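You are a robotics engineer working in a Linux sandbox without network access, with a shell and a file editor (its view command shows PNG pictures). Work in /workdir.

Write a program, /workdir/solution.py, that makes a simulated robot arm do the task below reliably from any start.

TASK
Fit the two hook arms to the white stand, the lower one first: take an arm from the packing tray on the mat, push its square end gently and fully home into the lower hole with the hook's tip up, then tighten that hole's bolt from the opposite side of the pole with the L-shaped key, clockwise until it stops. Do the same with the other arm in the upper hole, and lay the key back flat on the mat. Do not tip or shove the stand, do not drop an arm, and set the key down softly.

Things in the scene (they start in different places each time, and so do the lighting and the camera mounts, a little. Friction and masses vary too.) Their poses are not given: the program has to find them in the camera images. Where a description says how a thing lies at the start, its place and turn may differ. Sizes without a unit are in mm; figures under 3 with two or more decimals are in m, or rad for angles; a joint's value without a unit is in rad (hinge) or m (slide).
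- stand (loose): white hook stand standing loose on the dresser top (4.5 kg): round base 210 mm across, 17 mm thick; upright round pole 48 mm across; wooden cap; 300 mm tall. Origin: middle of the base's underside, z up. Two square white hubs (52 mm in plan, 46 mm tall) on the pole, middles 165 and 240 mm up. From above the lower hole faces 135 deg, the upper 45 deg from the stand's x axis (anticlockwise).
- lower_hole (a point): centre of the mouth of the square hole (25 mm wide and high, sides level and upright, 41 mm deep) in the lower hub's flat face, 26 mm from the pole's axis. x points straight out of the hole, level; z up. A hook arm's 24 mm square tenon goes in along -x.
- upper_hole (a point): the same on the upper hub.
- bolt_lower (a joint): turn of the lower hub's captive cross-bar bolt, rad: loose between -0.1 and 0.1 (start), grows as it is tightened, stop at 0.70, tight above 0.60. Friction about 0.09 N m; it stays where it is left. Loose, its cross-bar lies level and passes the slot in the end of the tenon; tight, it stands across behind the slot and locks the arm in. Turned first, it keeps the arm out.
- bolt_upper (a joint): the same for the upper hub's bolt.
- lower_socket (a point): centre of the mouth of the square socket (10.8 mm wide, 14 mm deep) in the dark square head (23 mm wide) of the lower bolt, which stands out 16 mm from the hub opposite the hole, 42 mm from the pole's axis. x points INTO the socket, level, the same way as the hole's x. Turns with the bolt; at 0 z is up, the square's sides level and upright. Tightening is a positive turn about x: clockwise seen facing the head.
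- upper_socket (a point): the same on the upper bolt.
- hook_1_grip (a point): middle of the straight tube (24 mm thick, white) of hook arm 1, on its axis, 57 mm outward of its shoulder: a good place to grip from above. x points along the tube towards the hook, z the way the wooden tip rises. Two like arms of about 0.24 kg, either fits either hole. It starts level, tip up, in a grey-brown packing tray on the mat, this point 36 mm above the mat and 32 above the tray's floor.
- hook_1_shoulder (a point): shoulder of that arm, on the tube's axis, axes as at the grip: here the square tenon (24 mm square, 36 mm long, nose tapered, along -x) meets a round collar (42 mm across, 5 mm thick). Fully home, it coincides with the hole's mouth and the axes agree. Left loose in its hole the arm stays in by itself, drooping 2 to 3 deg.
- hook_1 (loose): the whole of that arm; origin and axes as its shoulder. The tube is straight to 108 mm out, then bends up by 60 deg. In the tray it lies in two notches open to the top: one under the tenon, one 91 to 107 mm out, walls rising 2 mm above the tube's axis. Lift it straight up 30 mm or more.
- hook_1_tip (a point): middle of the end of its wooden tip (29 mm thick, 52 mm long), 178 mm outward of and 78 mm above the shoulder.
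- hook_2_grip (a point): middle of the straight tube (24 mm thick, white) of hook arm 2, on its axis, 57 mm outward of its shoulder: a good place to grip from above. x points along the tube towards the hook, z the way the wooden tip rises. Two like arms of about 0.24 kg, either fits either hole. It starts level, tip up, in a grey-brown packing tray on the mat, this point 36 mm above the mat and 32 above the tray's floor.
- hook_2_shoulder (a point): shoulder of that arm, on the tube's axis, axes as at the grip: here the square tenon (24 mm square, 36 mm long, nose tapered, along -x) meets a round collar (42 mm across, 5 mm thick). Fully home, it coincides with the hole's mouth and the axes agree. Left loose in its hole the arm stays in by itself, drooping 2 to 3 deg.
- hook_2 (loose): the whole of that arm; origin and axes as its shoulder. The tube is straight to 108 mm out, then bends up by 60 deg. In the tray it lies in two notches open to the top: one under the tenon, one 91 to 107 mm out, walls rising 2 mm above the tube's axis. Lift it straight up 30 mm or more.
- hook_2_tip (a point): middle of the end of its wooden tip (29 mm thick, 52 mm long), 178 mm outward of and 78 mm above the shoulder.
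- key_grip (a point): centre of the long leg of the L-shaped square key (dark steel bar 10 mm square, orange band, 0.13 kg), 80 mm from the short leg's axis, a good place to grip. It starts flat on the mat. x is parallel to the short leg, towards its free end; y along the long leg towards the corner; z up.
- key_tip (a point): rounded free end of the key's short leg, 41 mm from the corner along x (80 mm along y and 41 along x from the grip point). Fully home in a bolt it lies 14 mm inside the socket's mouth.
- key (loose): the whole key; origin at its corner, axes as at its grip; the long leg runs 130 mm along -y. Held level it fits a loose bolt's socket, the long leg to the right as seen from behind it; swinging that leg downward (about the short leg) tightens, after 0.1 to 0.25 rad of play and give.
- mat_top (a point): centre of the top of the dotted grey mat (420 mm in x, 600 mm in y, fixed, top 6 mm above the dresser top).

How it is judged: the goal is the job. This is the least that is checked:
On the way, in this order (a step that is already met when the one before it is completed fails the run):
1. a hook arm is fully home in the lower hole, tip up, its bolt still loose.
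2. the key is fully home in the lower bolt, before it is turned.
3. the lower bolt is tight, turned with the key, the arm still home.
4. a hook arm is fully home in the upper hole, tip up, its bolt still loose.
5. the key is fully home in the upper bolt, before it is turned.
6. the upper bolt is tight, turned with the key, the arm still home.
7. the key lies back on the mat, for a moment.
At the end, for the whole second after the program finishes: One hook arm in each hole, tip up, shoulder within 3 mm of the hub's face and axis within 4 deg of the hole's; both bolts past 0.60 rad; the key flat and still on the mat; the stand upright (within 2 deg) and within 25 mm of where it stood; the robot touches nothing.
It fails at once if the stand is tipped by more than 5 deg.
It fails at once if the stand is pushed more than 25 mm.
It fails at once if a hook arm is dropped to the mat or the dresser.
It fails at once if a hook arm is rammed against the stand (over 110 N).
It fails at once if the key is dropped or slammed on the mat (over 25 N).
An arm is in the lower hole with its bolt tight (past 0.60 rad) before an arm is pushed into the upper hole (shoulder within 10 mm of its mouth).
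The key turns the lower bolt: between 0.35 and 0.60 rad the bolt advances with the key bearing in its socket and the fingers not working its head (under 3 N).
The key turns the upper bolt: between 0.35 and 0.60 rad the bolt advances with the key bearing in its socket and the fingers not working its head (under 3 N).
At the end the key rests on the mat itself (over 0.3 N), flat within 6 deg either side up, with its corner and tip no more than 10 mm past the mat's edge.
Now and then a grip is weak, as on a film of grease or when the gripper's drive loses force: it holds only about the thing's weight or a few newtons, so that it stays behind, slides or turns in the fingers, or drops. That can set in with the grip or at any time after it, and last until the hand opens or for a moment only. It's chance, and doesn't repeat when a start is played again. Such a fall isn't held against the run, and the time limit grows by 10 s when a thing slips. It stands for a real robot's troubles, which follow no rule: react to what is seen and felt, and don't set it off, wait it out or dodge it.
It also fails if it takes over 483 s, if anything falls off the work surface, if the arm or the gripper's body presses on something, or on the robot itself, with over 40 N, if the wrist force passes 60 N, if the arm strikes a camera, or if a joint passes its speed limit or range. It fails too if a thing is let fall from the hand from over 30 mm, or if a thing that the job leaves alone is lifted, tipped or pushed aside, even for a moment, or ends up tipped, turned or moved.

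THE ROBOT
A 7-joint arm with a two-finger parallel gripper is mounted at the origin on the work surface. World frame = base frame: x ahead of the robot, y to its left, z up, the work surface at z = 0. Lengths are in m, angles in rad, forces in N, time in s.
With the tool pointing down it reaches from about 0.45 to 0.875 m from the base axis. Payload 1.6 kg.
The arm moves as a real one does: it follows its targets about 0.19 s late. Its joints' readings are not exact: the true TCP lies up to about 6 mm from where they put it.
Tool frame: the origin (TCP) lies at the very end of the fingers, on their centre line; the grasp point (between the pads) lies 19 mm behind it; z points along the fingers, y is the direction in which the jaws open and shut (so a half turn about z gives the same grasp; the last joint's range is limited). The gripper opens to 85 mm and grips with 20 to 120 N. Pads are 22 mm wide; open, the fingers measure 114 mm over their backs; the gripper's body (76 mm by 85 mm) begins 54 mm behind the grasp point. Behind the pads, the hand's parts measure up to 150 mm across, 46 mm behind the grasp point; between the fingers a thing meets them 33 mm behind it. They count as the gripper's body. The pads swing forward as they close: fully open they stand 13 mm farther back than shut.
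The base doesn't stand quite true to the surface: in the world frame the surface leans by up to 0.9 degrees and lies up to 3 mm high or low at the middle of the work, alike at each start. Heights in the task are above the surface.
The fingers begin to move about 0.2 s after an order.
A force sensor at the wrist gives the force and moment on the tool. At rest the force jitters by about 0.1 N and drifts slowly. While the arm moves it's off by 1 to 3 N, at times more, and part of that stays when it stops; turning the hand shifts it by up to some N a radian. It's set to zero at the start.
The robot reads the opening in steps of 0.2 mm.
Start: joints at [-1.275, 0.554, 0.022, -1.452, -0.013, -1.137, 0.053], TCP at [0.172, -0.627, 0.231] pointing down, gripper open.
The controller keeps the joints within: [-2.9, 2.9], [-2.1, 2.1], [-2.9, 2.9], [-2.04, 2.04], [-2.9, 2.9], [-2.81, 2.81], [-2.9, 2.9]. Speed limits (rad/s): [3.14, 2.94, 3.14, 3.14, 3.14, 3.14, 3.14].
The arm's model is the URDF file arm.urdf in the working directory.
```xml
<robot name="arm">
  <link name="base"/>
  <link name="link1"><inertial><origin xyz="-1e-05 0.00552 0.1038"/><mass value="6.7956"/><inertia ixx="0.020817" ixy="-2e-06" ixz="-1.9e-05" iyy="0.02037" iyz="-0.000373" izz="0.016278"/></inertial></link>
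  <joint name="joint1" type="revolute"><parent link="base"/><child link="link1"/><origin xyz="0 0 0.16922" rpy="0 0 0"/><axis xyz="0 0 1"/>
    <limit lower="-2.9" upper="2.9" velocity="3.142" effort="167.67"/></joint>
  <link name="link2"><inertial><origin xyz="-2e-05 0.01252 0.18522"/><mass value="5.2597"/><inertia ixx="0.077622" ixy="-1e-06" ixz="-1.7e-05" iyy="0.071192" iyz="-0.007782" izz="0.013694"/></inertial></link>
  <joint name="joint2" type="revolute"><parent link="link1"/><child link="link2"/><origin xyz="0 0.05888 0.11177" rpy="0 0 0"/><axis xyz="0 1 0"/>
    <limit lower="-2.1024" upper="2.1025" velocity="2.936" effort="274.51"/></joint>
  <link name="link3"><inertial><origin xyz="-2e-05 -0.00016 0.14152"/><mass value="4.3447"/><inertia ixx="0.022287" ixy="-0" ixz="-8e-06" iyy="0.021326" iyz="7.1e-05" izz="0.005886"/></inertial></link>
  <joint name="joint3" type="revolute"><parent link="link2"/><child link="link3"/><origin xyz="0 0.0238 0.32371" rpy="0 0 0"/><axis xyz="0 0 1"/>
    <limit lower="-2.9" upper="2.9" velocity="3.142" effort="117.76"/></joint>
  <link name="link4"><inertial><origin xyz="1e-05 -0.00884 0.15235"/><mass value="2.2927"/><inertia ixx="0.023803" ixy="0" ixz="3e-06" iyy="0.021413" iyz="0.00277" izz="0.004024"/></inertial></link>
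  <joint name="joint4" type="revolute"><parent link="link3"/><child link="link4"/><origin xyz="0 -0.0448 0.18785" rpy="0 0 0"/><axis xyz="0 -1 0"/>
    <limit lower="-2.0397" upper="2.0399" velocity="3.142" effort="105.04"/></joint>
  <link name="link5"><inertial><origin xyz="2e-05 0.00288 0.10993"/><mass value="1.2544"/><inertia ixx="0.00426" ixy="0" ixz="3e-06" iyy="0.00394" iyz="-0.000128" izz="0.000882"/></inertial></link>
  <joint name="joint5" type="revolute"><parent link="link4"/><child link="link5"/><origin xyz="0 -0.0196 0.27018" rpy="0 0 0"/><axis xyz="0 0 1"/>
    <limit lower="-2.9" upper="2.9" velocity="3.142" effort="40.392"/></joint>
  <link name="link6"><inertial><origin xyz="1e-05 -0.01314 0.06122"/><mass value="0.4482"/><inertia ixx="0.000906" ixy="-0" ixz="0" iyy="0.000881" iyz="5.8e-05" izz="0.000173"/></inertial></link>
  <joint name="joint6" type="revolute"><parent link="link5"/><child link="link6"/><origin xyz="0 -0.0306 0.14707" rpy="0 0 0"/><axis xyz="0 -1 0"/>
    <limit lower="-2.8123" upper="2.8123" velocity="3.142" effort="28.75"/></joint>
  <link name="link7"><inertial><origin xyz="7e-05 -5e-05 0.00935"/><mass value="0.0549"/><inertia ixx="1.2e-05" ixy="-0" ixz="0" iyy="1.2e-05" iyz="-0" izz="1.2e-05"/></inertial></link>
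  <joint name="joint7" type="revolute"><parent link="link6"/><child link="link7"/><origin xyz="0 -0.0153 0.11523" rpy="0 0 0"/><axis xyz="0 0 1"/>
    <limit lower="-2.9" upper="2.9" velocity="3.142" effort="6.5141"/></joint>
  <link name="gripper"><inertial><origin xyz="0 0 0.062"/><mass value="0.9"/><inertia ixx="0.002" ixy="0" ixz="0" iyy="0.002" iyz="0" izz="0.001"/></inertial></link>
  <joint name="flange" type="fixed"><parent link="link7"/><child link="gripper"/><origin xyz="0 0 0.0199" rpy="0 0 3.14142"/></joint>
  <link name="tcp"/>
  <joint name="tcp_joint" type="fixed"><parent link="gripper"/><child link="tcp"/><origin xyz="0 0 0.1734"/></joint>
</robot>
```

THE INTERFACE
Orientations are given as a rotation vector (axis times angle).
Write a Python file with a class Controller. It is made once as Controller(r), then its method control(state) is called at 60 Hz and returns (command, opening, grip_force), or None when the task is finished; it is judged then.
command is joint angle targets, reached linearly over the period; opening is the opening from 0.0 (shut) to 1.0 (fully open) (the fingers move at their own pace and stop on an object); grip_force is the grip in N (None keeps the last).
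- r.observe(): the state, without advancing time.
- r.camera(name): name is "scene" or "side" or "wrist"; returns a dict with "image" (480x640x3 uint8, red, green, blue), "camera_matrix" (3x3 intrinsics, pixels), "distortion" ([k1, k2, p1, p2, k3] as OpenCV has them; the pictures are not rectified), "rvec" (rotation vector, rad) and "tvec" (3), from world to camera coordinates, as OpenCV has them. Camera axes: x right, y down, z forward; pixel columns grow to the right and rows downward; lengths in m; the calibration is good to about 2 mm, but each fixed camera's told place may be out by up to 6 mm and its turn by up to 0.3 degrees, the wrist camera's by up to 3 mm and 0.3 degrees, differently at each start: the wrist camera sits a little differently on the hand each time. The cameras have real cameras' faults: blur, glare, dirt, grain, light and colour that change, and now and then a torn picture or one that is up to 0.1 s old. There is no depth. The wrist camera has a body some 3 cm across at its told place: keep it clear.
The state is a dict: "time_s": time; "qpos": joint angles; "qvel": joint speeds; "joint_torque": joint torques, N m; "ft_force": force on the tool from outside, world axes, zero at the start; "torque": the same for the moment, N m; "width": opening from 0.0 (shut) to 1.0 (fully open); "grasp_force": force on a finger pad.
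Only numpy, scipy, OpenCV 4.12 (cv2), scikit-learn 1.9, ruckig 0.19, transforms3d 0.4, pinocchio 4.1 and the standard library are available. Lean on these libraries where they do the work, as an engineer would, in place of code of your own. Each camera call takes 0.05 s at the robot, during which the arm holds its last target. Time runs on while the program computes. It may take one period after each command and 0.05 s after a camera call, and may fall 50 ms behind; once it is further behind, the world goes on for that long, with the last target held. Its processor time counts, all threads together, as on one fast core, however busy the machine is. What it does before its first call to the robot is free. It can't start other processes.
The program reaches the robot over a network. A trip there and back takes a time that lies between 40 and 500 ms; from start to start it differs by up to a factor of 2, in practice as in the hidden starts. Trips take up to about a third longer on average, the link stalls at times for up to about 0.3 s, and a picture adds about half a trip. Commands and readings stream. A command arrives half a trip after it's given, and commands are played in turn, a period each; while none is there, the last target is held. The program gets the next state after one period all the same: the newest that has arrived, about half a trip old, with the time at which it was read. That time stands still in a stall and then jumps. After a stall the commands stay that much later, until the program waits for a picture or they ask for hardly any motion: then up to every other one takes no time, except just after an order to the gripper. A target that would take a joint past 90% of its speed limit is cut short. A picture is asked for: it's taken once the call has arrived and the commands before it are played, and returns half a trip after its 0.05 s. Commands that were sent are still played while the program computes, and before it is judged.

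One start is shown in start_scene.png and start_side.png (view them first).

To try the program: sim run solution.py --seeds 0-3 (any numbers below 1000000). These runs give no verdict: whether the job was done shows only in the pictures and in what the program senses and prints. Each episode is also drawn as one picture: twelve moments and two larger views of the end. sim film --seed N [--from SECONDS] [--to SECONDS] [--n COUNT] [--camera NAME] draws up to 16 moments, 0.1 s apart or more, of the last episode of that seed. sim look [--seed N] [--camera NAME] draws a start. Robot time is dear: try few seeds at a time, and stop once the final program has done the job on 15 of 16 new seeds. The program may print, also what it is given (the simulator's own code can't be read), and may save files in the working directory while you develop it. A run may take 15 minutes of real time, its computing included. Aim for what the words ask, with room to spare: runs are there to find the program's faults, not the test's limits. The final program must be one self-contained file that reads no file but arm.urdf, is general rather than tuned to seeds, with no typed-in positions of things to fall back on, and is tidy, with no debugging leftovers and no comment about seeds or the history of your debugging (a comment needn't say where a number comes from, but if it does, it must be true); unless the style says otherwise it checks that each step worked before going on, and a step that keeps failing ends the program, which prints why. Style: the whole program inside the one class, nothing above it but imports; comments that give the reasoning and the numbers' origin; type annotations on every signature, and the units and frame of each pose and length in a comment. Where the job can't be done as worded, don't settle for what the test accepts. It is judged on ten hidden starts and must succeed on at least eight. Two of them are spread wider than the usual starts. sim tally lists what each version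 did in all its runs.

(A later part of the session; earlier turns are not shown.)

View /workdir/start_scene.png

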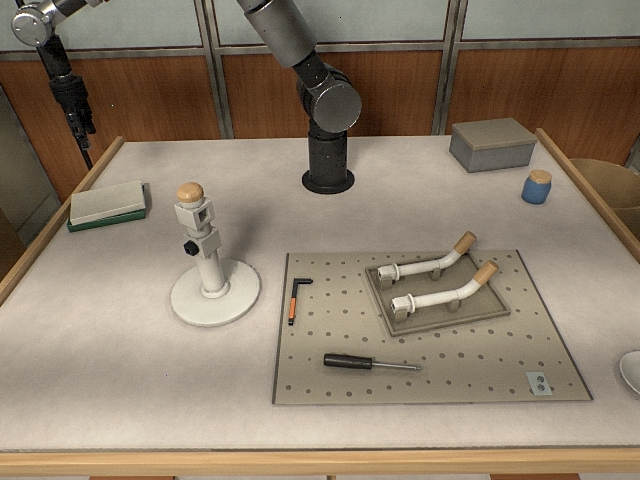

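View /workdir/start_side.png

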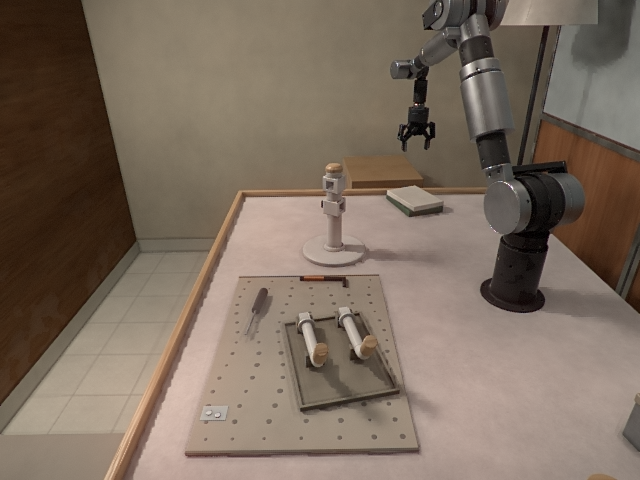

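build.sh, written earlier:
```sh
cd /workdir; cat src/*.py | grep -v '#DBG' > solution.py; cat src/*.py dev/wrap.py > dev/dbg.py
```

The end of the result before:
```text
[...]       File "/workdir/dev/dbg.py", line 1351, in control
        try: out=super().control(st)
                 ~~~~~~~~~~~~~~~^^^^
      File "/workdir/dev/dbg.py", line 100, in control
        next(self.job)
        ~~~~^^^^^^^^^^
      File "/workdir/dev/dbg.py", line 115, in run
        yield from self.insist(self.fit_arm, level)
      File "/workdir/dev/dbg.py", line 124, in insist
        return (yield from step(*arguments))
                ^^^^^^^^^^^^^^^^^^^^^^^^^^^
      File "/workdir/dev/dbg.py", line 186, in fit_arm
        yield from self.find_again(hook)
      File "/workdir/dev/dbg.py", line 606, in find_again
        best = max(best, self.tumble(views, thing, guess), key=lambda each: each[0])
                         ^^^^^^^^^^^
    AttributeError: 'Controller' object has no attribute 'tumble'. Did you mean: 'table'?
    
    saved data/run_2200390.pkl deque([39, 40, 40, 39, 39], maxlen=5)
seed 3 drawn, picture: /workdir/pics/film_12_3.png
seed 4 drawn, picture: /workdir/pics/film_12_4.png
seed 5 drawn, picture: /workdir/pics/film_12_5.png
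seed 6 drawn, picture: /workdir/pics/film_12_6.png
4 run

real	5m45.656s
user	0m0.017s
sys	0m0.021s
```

```bash
cd /workdir; sim film --seed 6 --from 163 --to 166 --n 9 --camera side; cat > dev/gf.py <<'E'
import pickle,sys
for f in sys.argv[1:]:
  d=pickle.load(open(f'data/run_{f}.pkl','rb'));p=0
  for st,q,op,*_ in d['log']:
    if abs(st['grasp_force']-p)>9: p=st['grasp_force']; print(round(st['time_s'],2),round(p),round(st['width']*85,1),end=' | ')
  print('\n')
E
python3 dev/gf.py 2200390 2201645; python3 dev/show.py 2200390; ls -t pics | head -1
```

View /workdir/pics/part_1_6.png

```text
picture: /workdir/pics/part_1_6.png
39.74 17 23.2 | 39.76 35 22.8 | 40.75 83 21.5 | 40.83 98 21.1 | 64.74 35 22.6 | 64.75 6 23.6 | 80.99 39 8.6 | 82.01 101 6.2 | 82.08 47 8.4 | 82.1 34 8.8 | 82.47 103 6.0 | 151.12 13 9.7 | 151.13 0 11.8 | 161.96 17 23.2 | 161.97 35 22.8 | 162.38 26 23.0 | 163.62 13 15.0 | 163.63 4 12.3 | 

38.74 17 23.2 | 38.77 36 22.8 | 39.75 98 21.3 | 63.72 35 22.6 | 63.73 0 24.7 | 79.17 20 9.2 | 79.19 38 8.6 | 80.14 67 7.3 | 80.16 103 6.2 | 175.31 86 6.2 | 175.34 0 10.3 | 185.54 36 22.8 | 186.43 98 21.1 | 208.97 70 21.7 | 209.0 0 25.8 | 224.62 39 8.6 | 225.57 101 6.2 | 291.03 86 6.9 | 291.06 7 9.9 | 

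[(0, 'sc', 1), (1, 'si', 1), (2, 'wr', 1), (3, 'wr', 10), (4, 'wr', 13), (5, 'wr', 17), (6, 'wr', 21), (7, 'wr', 24), (8, 'wr', 27), (9, 'wr', 31), (10, 'wr', 35), (11, 'wr', 47), (12, 'sc', 47), (13, 'si', 47), (14, 'wr', 73), (15, 'wr', 76), (16, 'wr', 88), (17, 'sc', 88), (18, 'si', 88), (19, 'wr', 92), (20, 'sc', 92), (21, 'si', 92), (22, 'wr', 121), (23, 'sc', 121), (24, 'si', 121), (25, 'wr', 128), (26, 'wr', 132), (27, 'sc', 132), (28, 'si', 132), (29, 'wr', 153), (30, 'wr', 157), (31, 'wr', 170), (32, 'sc', 170), (33, 'si', 170)]
part_1_6.png
```

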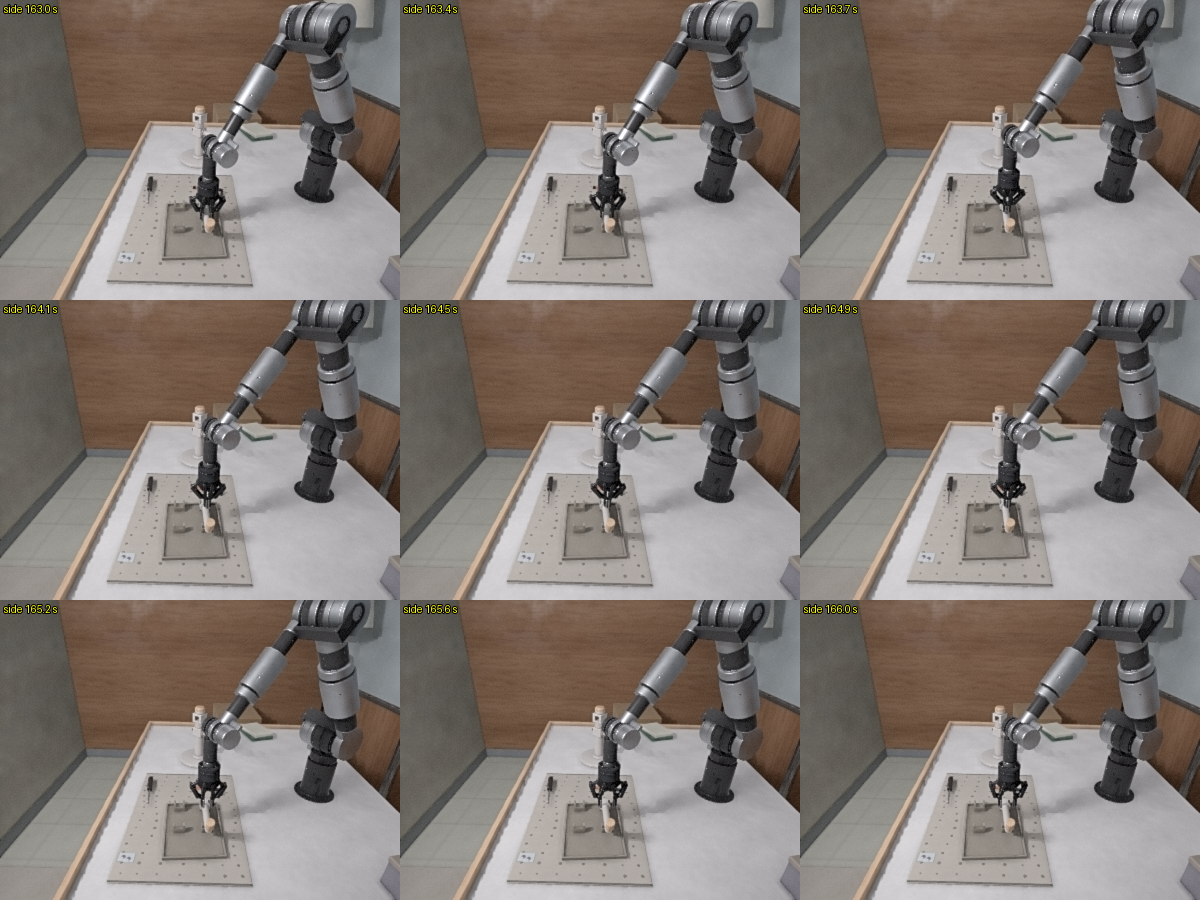

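```bash
cd /workdir; cat > dev/ed.py <<'E'
class F:
    def __init__(s,p): s.p='/workdir/'+p; s.s=open(s.p).read()
    def rep(s,a,b):
        assert a in s.s,a
        s.s=s.s.replace(a,b); s.w()
    def cut(s,a,b,new):
        i=s.s.index(a); j=s.s.index(b,i) if b else len(s.s); s.s=s.s[:i]+new+s.s[j:]; s.w()
    def w(s): open(s.p,'w').write(s.s)
E
PYTHONPATH=dev python3 - <<'E'
from ed import F
f=F('src/05_job.py')
f.cut('    def hunt(','    # ------------------------------------------------------------------- looking','''    def hunt(self, goal: Array, offset: Array, load: Array, zero: Array, entered: bool) -> Generator:
        """Feel round a blocked plug for where it goes on; if found, change offset and return True.

        offset (m, rad) is the plug's step from goal (world frame, m), and load what blocks it.
        """
        plug, resistance = self.grip @ self.held.plug, -load[0]
        # With the nose entered, the side load points to the middle and the square behind it is
        # within about the play (0.5 mm). A nose on the face needs steps like its lead-in (2 mm).
        radius, retreat, roll = (0.0006, 0.002, 0.03) if entered else (0.003, 0.006, 0)
        ring = [np.array([0, radius * np.cos(turn), radius * np.sin(turn), roll * (-1) ** index, 0, 0])
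                for index, turn in enumerate(np.radians([90, 270, 0, 180, 45, 225, 135, 315]))]
        leads = 6 * entered
        while ring:
            if leads and np.hypot(*load[1:3]) > 0.8:
                offset[1:3] += radius * load[1:3] / np.hypot(*load[1:3])
                trial, leads = offset.copy(), leads - 1
            else:
                trial, leads = offset + ring.pop(0), 0
            yield from self.glide(self.tool_pose(self.joints) @ plug @ self.pose(-retreat), 0.04,
                                  plug, rest=False)
            yield from self.glide(self.nudged(goal, trial) @ self.pose(-retreat), 0.04, plug, rest=False)
            yield from self.glide(self.nudged(goal, trial), 0.025, plug)
            load = self.felt(zero, self.tool_now() @ plug)
            self.say('hunt', trial*1e3, load)  #DBG
            if -load[0] < min(0.5 * resistance, 2.5):
                offset[:] = trial + self.give(load)
                return True
        return False

''')
f.rep("self.hunt(goal, offset, -load[0], zero)","self.hunt(goal, offset, load, zero, short < stops[0] / 1000)")
f.rep('''0.05 mm/N: the arm is 5 to 30 N/mm stiff, so this converges.
        drift, most = np.repeat([0.7, 0.06], 3), np.repeat([5e-4, 0.01], 3)
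        gains = [5e-5 * axial, 5e-5, 5e-5, 0, 0.02, 0.02]''','''0.12 mm/N: a plug was measured 1 to 6 N/mm stiff.
        drift, most = np.repeat([0.7, 0.06], 3), np.repeat([8e-4, 0.01], 3)
        gains = [1.2e-4 * axial, 1.2e-4, 1.2e-4, 0, 0.02, 0.02]''')
f.rep("self.key.place @ self.pose(ry=np.pi * (self.key.pose[:3, 2] @ up < -0.5))","self.key.place @ (self.pose(0.036, ry=np.pi) if self.key.pose[:3, 2] @ up < -0.5 else np.eye(4))")
f.rep("0.004 if self.slipped else 0.0012","0.0035 if self.slipped else 0.001")
f.rep("about 30 N/mm stiff, so a 0.4 mm","20 N/mm stiff (measured): a 0.5 mm"); f.rep("height -= 0.0004","height -= 0.0005")
f.rep('''        thing.pose = place.copy()
        thing.room = thing.height - (self.MAT if thing is self.key else 0.01)
        if not self.relocate(thing):
            raise self.Setback(f"{thing.name} is not seen where it was set down")
''','''        thing.pose = place
        yield from self.measure(thing, self.look("wrist"), [-1.4])
''')
f.rep('''            self.relocate(thing)
''','''            yield from self.measure(thing, self.look("wrist"), [-1.4])
''')
f.rep("self.held, self.slipped = thing, False","self.held, self.slipped, thing.rest = thing, False, thing.pose")
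f.rep("if thing.pose is thing.place else","if self.flat(thing, thing.pose) is not None else")
f.rep("hook.views, hook.room = [], self.hole(level)[2, 3]\n        ","")
f.rep("spare = thing.room - ","spare = room - ")
f.rep('''        grasps = []
''','''        # From the bar's axis to what is under it (m); an arm on its side rests on collar and bend.
        room = 0.005 if thing is self.key else 0.032 if up[2] > 0.9 else 0.016
        grasps = []
''')
f.cut('    def relocate(',None,'''    def flat(self, thing: Record, pose: Array) -> Array | None:
        """The pose (world frame, m) put exactly level at a known height, if it nearly is so."""
        local = np.linalg.inv(self.table) @ pose
        # An arm in the tray; the key on the mat, the dresser or the stand's base.
        for height in (thing.height, 0.005, 0.022) if thing is self.key else (thing.height,):
            level = self.pose(*local[:2, 3], height, rx=np.pi * (local[2, 2] < 0), rz=self.heading(local))
            miss = self.between(level @ self.pose(*thing.middle), local @ self.pose(*thing.middle))
            if abs(miss[2]) < 0.0025 and np.linalg.norm(miss[3:]) < 0.07:
                return self.table @ level
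        return None

    def measure(self, thing: Record, views: list[Record], sides: Sequence[float]) -> Generator:
        """Fix the pose of a thing known to a few mm, adding views from these sides (rad)."""
        thing.moved = True
        middle, bearing = self.mapped(thing.pose, thing.middle), self.heading(thing.pose @ thing.bar)
        outward = (middle - self.stand.pose[:3, 3])[:2]
        if np.linalg.norm(outward) < 0.17:  # look from where the stand is not in the way
            bearing = np.arctan2(outward[1], outward[0])
        for side in sides:
            views.append((yield from self.go_look(middle, bearing + side, 0.35, 0.26)))
        pose = self.fit(views, thing, self.tumble(views, thing, thing.pose)[1], [0.003] * 3 + [0.03] * 3)
        level = self.flat(thing, pose)
        self.say('measure', self.between(thing.pose, pose)*1e3, self.show(np.linalg.inv(self.table) @ pose), level is not None, np.array([self.support([v], thing, pose) for v in views]))  #DBG
        thing.pose = pose if level is None else self.fit(views, thing, level, thing.play)
        if self.support([view for view in views if view.name == "wrist"], thing, thing.pose) < self.SEEN:
            raise self.Setback(f"the close views don't confirm {thing.name}")
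        thing.moved = False

    def find_again(self, thing: Record) -> Generator:
        """Find a thing that has stayed behind, fallen or shifted, however it now lies."""
        self.opening = 1.0
        below = self.mapped(thing.pose, thing.middle) * [1, 1, 0]
        views = [(yield from self.go_look(below, np.arctan2(below[1], below[0]), 0.0, 0.45))]
        views += self.look("scene", "side")
        best = self.tumble(views, thing, thing.pose)
        self.say('near', best[0], self.support(views, thing, best[1]))  #DBG
        # Upright or on either side, and sloping if it has landed on something.
        rolls = (0, np.pi) if thing is self.key else (0, -1.5, 1.5)
        lies = [self.pose(rx=roll, ry=slope, rz=turn) @ np.linalg.inv(thing.bar)
                @ self.pose(*-np.array(thing.mark)) for roll, slope, turn in
                product(rolls, (-0.15, 0, 0.15), np.radians(np.arange(0, 360, 6)))]
        for spot in self.marks(views, thing):
            if best[0] > 0.13:
                break
            _, guess = self.search(views, thing, [self.pose(*spot) @ lie for lie in lies],
                                   self.grid(0.003, 0.006, 0.006, 0.006))
            best = max(best, self.tumble(views, thing, guess), key=lambda each: each[0])
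            self.say('mark', spot*1e3, _, best[0], self.show(best[1]))  #DBG
        if best[0] < 0.06:
            raise self.Setback(f"the cameras don't show {thing.name}")
        thing.pose = best[1]
        yield from self.measure(thing, views[1:], (-0.8, 0.6))
''')
f.rep('self.look("wrist"), [-1.4]','self.look("wrist"), [1.3]')
f=F('src/00_head.py'); f.rep(" room=0.032,",""); f.rep(" room=0.005,","")
f=F('src/20_vision.py')
f.rep('''    @staticmethod
    def dot_rays''','''    def tumble(self, views: list[Record], thing: Record, pose: Array) -> tuple[float, Array]:
        """Climb to the best pose nearby (world frame, m), with all six freedoms; gives its score."""
        for step, shift in ((0.07, 0.003), (0.03, 0.0015)):  # rad, m
            for axis in (2, 1, 0):
                about = (pose @ thing.bar)[:3, axis]
                poses = [self.turned(thing, pose, turn * about) for turn in self.grid(step, 4 * step)]
                score, pose = self.search(views, thing, poses, self.grid(shift, *[2 * shift] * 3))
        return score, pose

    @staticmethod
    def dot_rays''')
f=F('src/30_motion.py')
f.rep('''            if not any(self.sits_in(lost, level) for level in (0, 1)):
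                lost.pose[2, 3] = lost.height
''','''            if np.linalg.norm((lost.pose - lost.rest)[:2, 3]) < 0.02:
                lost.pose = lost.rest
            elif not any(self.sits_in(lost, level) for level in (0, 1)):
                lost.pose = self.pose(*lost.pose[:2, 3], lost.height, rz=self.heading(lost.pose))
''')
E
sh build.sh; cat > dev/plan2.py <<'E'
from mock import *
for i in range(24):
    s=make(i); s.mount=MOUNT; g=s.g; u=g.uniform
    for t in s.things: t.pose=t.place=t.true
    s.hooks[0].pose=s.hole(0); out=[]
    for kind in ('h+','h-','kf0','kf1'):
        th=s.hooks[1] if kind[0]=='h' else s.key; t=time.time(); keep=th.pose
        c=s.stand.pose[:3,3]+np.r_[u(.05,.2),u(.1,.2),0]
        th.pose=s.pose(*c,rz=u(-3.14,3.14))@(s.pose(-.06,0,.021,rx=1.5 if kind=='h+' else -1.5,ry=.08) if kind[0]=='h' else s.pose(0,.06,.005,ry=np.pi))
        goals=s.entry(1) if kind[0]=='h' else s.swing(int(kind[2]))
        if kind=='kf1': s.hooks[1].pose=s.hole(1)
        for j,gr in enumerate(s.grasps(th)):
            p=s.reach(np.linalg.inv(gr),[th.pose],th,.016) and s.reach(np.linalg.inv(gr),goals,th)
            if p: out.append('%3d/%4.1f/%2.0f %.1fs'%(j,p[0][2],1e3*s.clearance(p,th.thickness,th),time.time()-t)); break
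        else: out.append('      --      ')
        th.pose=keep
    print(show(s.stand.pose)[[0,1,5]],*out,sep='\t')
E
export OMP_NUM_THREADS=1; python3 dev/plan2.py; cat > dev/ky.py <<'E'
from util import *
for f,i in [('2192683',19),('2201645',15),('2200948',15),('2201094',15),('2200390',15)]:
    d,s,V=load(f); at(d,s,10); k=s.key
    print(f,*[s.between(k.pose,s.fit([V[j]],k,k.pose,k.play))[:2]*1e3 for j in (6,7,i)], s.between(k.pose,s.fit([V[j] for j in (6,7,i)],k,k.pose,k.play))[:2]*1e3)
    if f=='2200390':
        at(d,s,30); h=s.hooks[0]; t=time.time(); b=s.tumble(V[31:34],h,h.pose); print(b[0],s.between(h.pose,b[1])*1e3,time.time()-t,s.marks(V[31:34],h))
    else:
        at(d,s,99); n=len(V)
        for lv in (0,1):
            h=[h for h in s.hooks if s.sits_in(h,lv)][0]; vs=[V[n-3],V[n-2],V[n-5]]; P=s.fit(vs,h,s.hole(lv)@s.pose(ry=.04),[2e-3,3e-4,3e-4,.02,.03,.03]); print('   final',s.between(s.hole(lv),P)*1e3)
E
python3 dev/ky.py
```

```text
[ 567.33 -278.42  -27.95]	  0/-0.3/27 0.0s	  1/ 0.9/31 0.0s	      --      	      --      
[ 556.06 -223.96  -22.79]	  0/-1.2/27 0.0s	  0/ 0.6/ 9 0.0s	      --      	      --      
[ 533.55 -276.12   10.71]	 81/-1.2/49 0.3s	 11/ 0.0/40 0.1s	      --      	      --      
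[ 517.71 -281.06   10.06]	 81/-1.2/49 0.3s	  0/ 0.0/ 9 0.0s	      --      	      --      
[ 594.88 -259.09   18.81]	196/-1.2/ 5 0.9s	 54/ 1.2/ 6 0.5s	      --      	      --      
[ 582.45 -235.36   -4.23]	  6/-1.2/48 0.0s	  5/ 1.2/ 5 0.1s	      --      	      --      
[ 558.43 -272.54  -11.55]	  2/-1.2/43 0.0s	  5/ 0.9/13 0.1s	      --      	      --      
[ 566.26 -228.22    8.78]	 95/-1.2/53 0.4s	 11/ 0.9/15 0.1s	      --      	      --      
[ 539.43 -221.02  -14.06]	  2/-1.2/43 0.0s	  4/ 1.2/13 0.0s	      --      	      --      
[ 588.32 -277.05    0.16]	  6/-1.2/48 0.0s	 31/ 0.6/ 5 0.3s	      --      	      --      
[ 596.04 -283.39   11.42]	 32/-1.2/49 0.1s	 54/ 1.2/10 0.6s	      --      	      --      
[ 521.57 -260.06    0.07]	 32/-1.2/49 0.1s	  5/ 0.0/ 5 0.0s	      --      	      --      
[ 532.57 -224.26  -20.53]	  6/-0.3/48 0.0s	  0/ 0.3/10 0.0s	      --      	      --      
[ 587.83 -231.58   10.55]	 32/-1.2/49 0.1s	 31/ 0.6/ 3 0.3s	      --      	      --      
[ 584.79 -271.12    5.14]	 15/-1.2/48 0.1s	 31/ 0.9/ 9 0.3s	      --      	      --      
[ 572.35 -234.73  -12.78]	  2/-1.2/43 0.0s	  1/ 1.2/ 9 0.0s	      --      	      --      
[ 561.02 -265.54  -25.3 ]	  4/-0.6/38 0.0s	  1/ 0.6/18 0.0s	      --      	      --      
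[ 586.06 -287.12   -2.11]	  6/-1.2/48 0.0s	 31/ 0.6/ 7 0.3s	      --      	      --      
[ 545.94 -242.61  -15.96]	  2/-1.2/43 0.0s	  0/ 1.2/ 6 0.0s	      --      	      --      
[ 547.83 -225.93  -16.31]	  2/-1.2/43 0.0s	  0/ 0.9/ 6 0.0s	      --      	      --      
[ 535.21 -263.11  -23.91]	  0/-1.2/27 0.0s	 22/ 0.6/18 0.1s	      --      	      --      
[ 580.3  -251.53    5.49]	 32/-1.2/49 0.1s	 34/ 1.2/10 0.3s	      --      	      --      
[ 542.97 -284.06  -25.57]	  0/-1.2/27 0.0s	  0/ 1.2/ 5 0.0s	      --      	      --      
[ 572.45 -248.68  -23.57]	  0/-0.9/27 0.0s	  1/ 0.6/14 0.0s	      --      	      --      
2192683 [0.22 0.08] [-0.1  -0.09] [0.28 0.11] [0.13 0.05]
   final [ 0.91  0.14 -0.19 -9.85 39.91  2.  ]
   final [ 0.98 -0.23 -0.14  3.92 35.39 10.93]
2201645 [-0.1   0.04] [-0.02 -0.35] [ 0.03 -0.28] [-0.   -0.12]
   final [  0.34   0.09  -0.11 -20.76  35.13  -3.17]
   final [ 0.79 -0.23 -0.1  -6.69 50.22 -4.99]
2200948 [-0.    0.02] [-0.01 -0.44] [ 0.05 -0.33] [-0.  -0.1]
   final [ -0.01   0.06   0.03 -21.15  50.14  -3.22]
   final [-0.18 -0.22 -0.02 11.36 53.62  6.11]
2201094 [0.2  0.07] [-0.12 -0.18] [ 0.12 -0.38] [ 0.03 -0.07]
   final [  0.17   0.08  -0.11 -18.73  42.45   1.95]
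   final [ 0.96 -0.13 -0.14  1.03 34.56 -0.76]
2200390 [ 0.16 -0.03] [-0.08  0.15] [-0.14  0.26] [-0.06  0.05]
0.17345664 [ 0.  0.  0. -0. -0. -0.] 0.5317561626434326 [array([0.48, 0.35, 0.11]), array([ 0.38, -0.35,  0.17]), array([0.51, 0.28, 0.19])]
```

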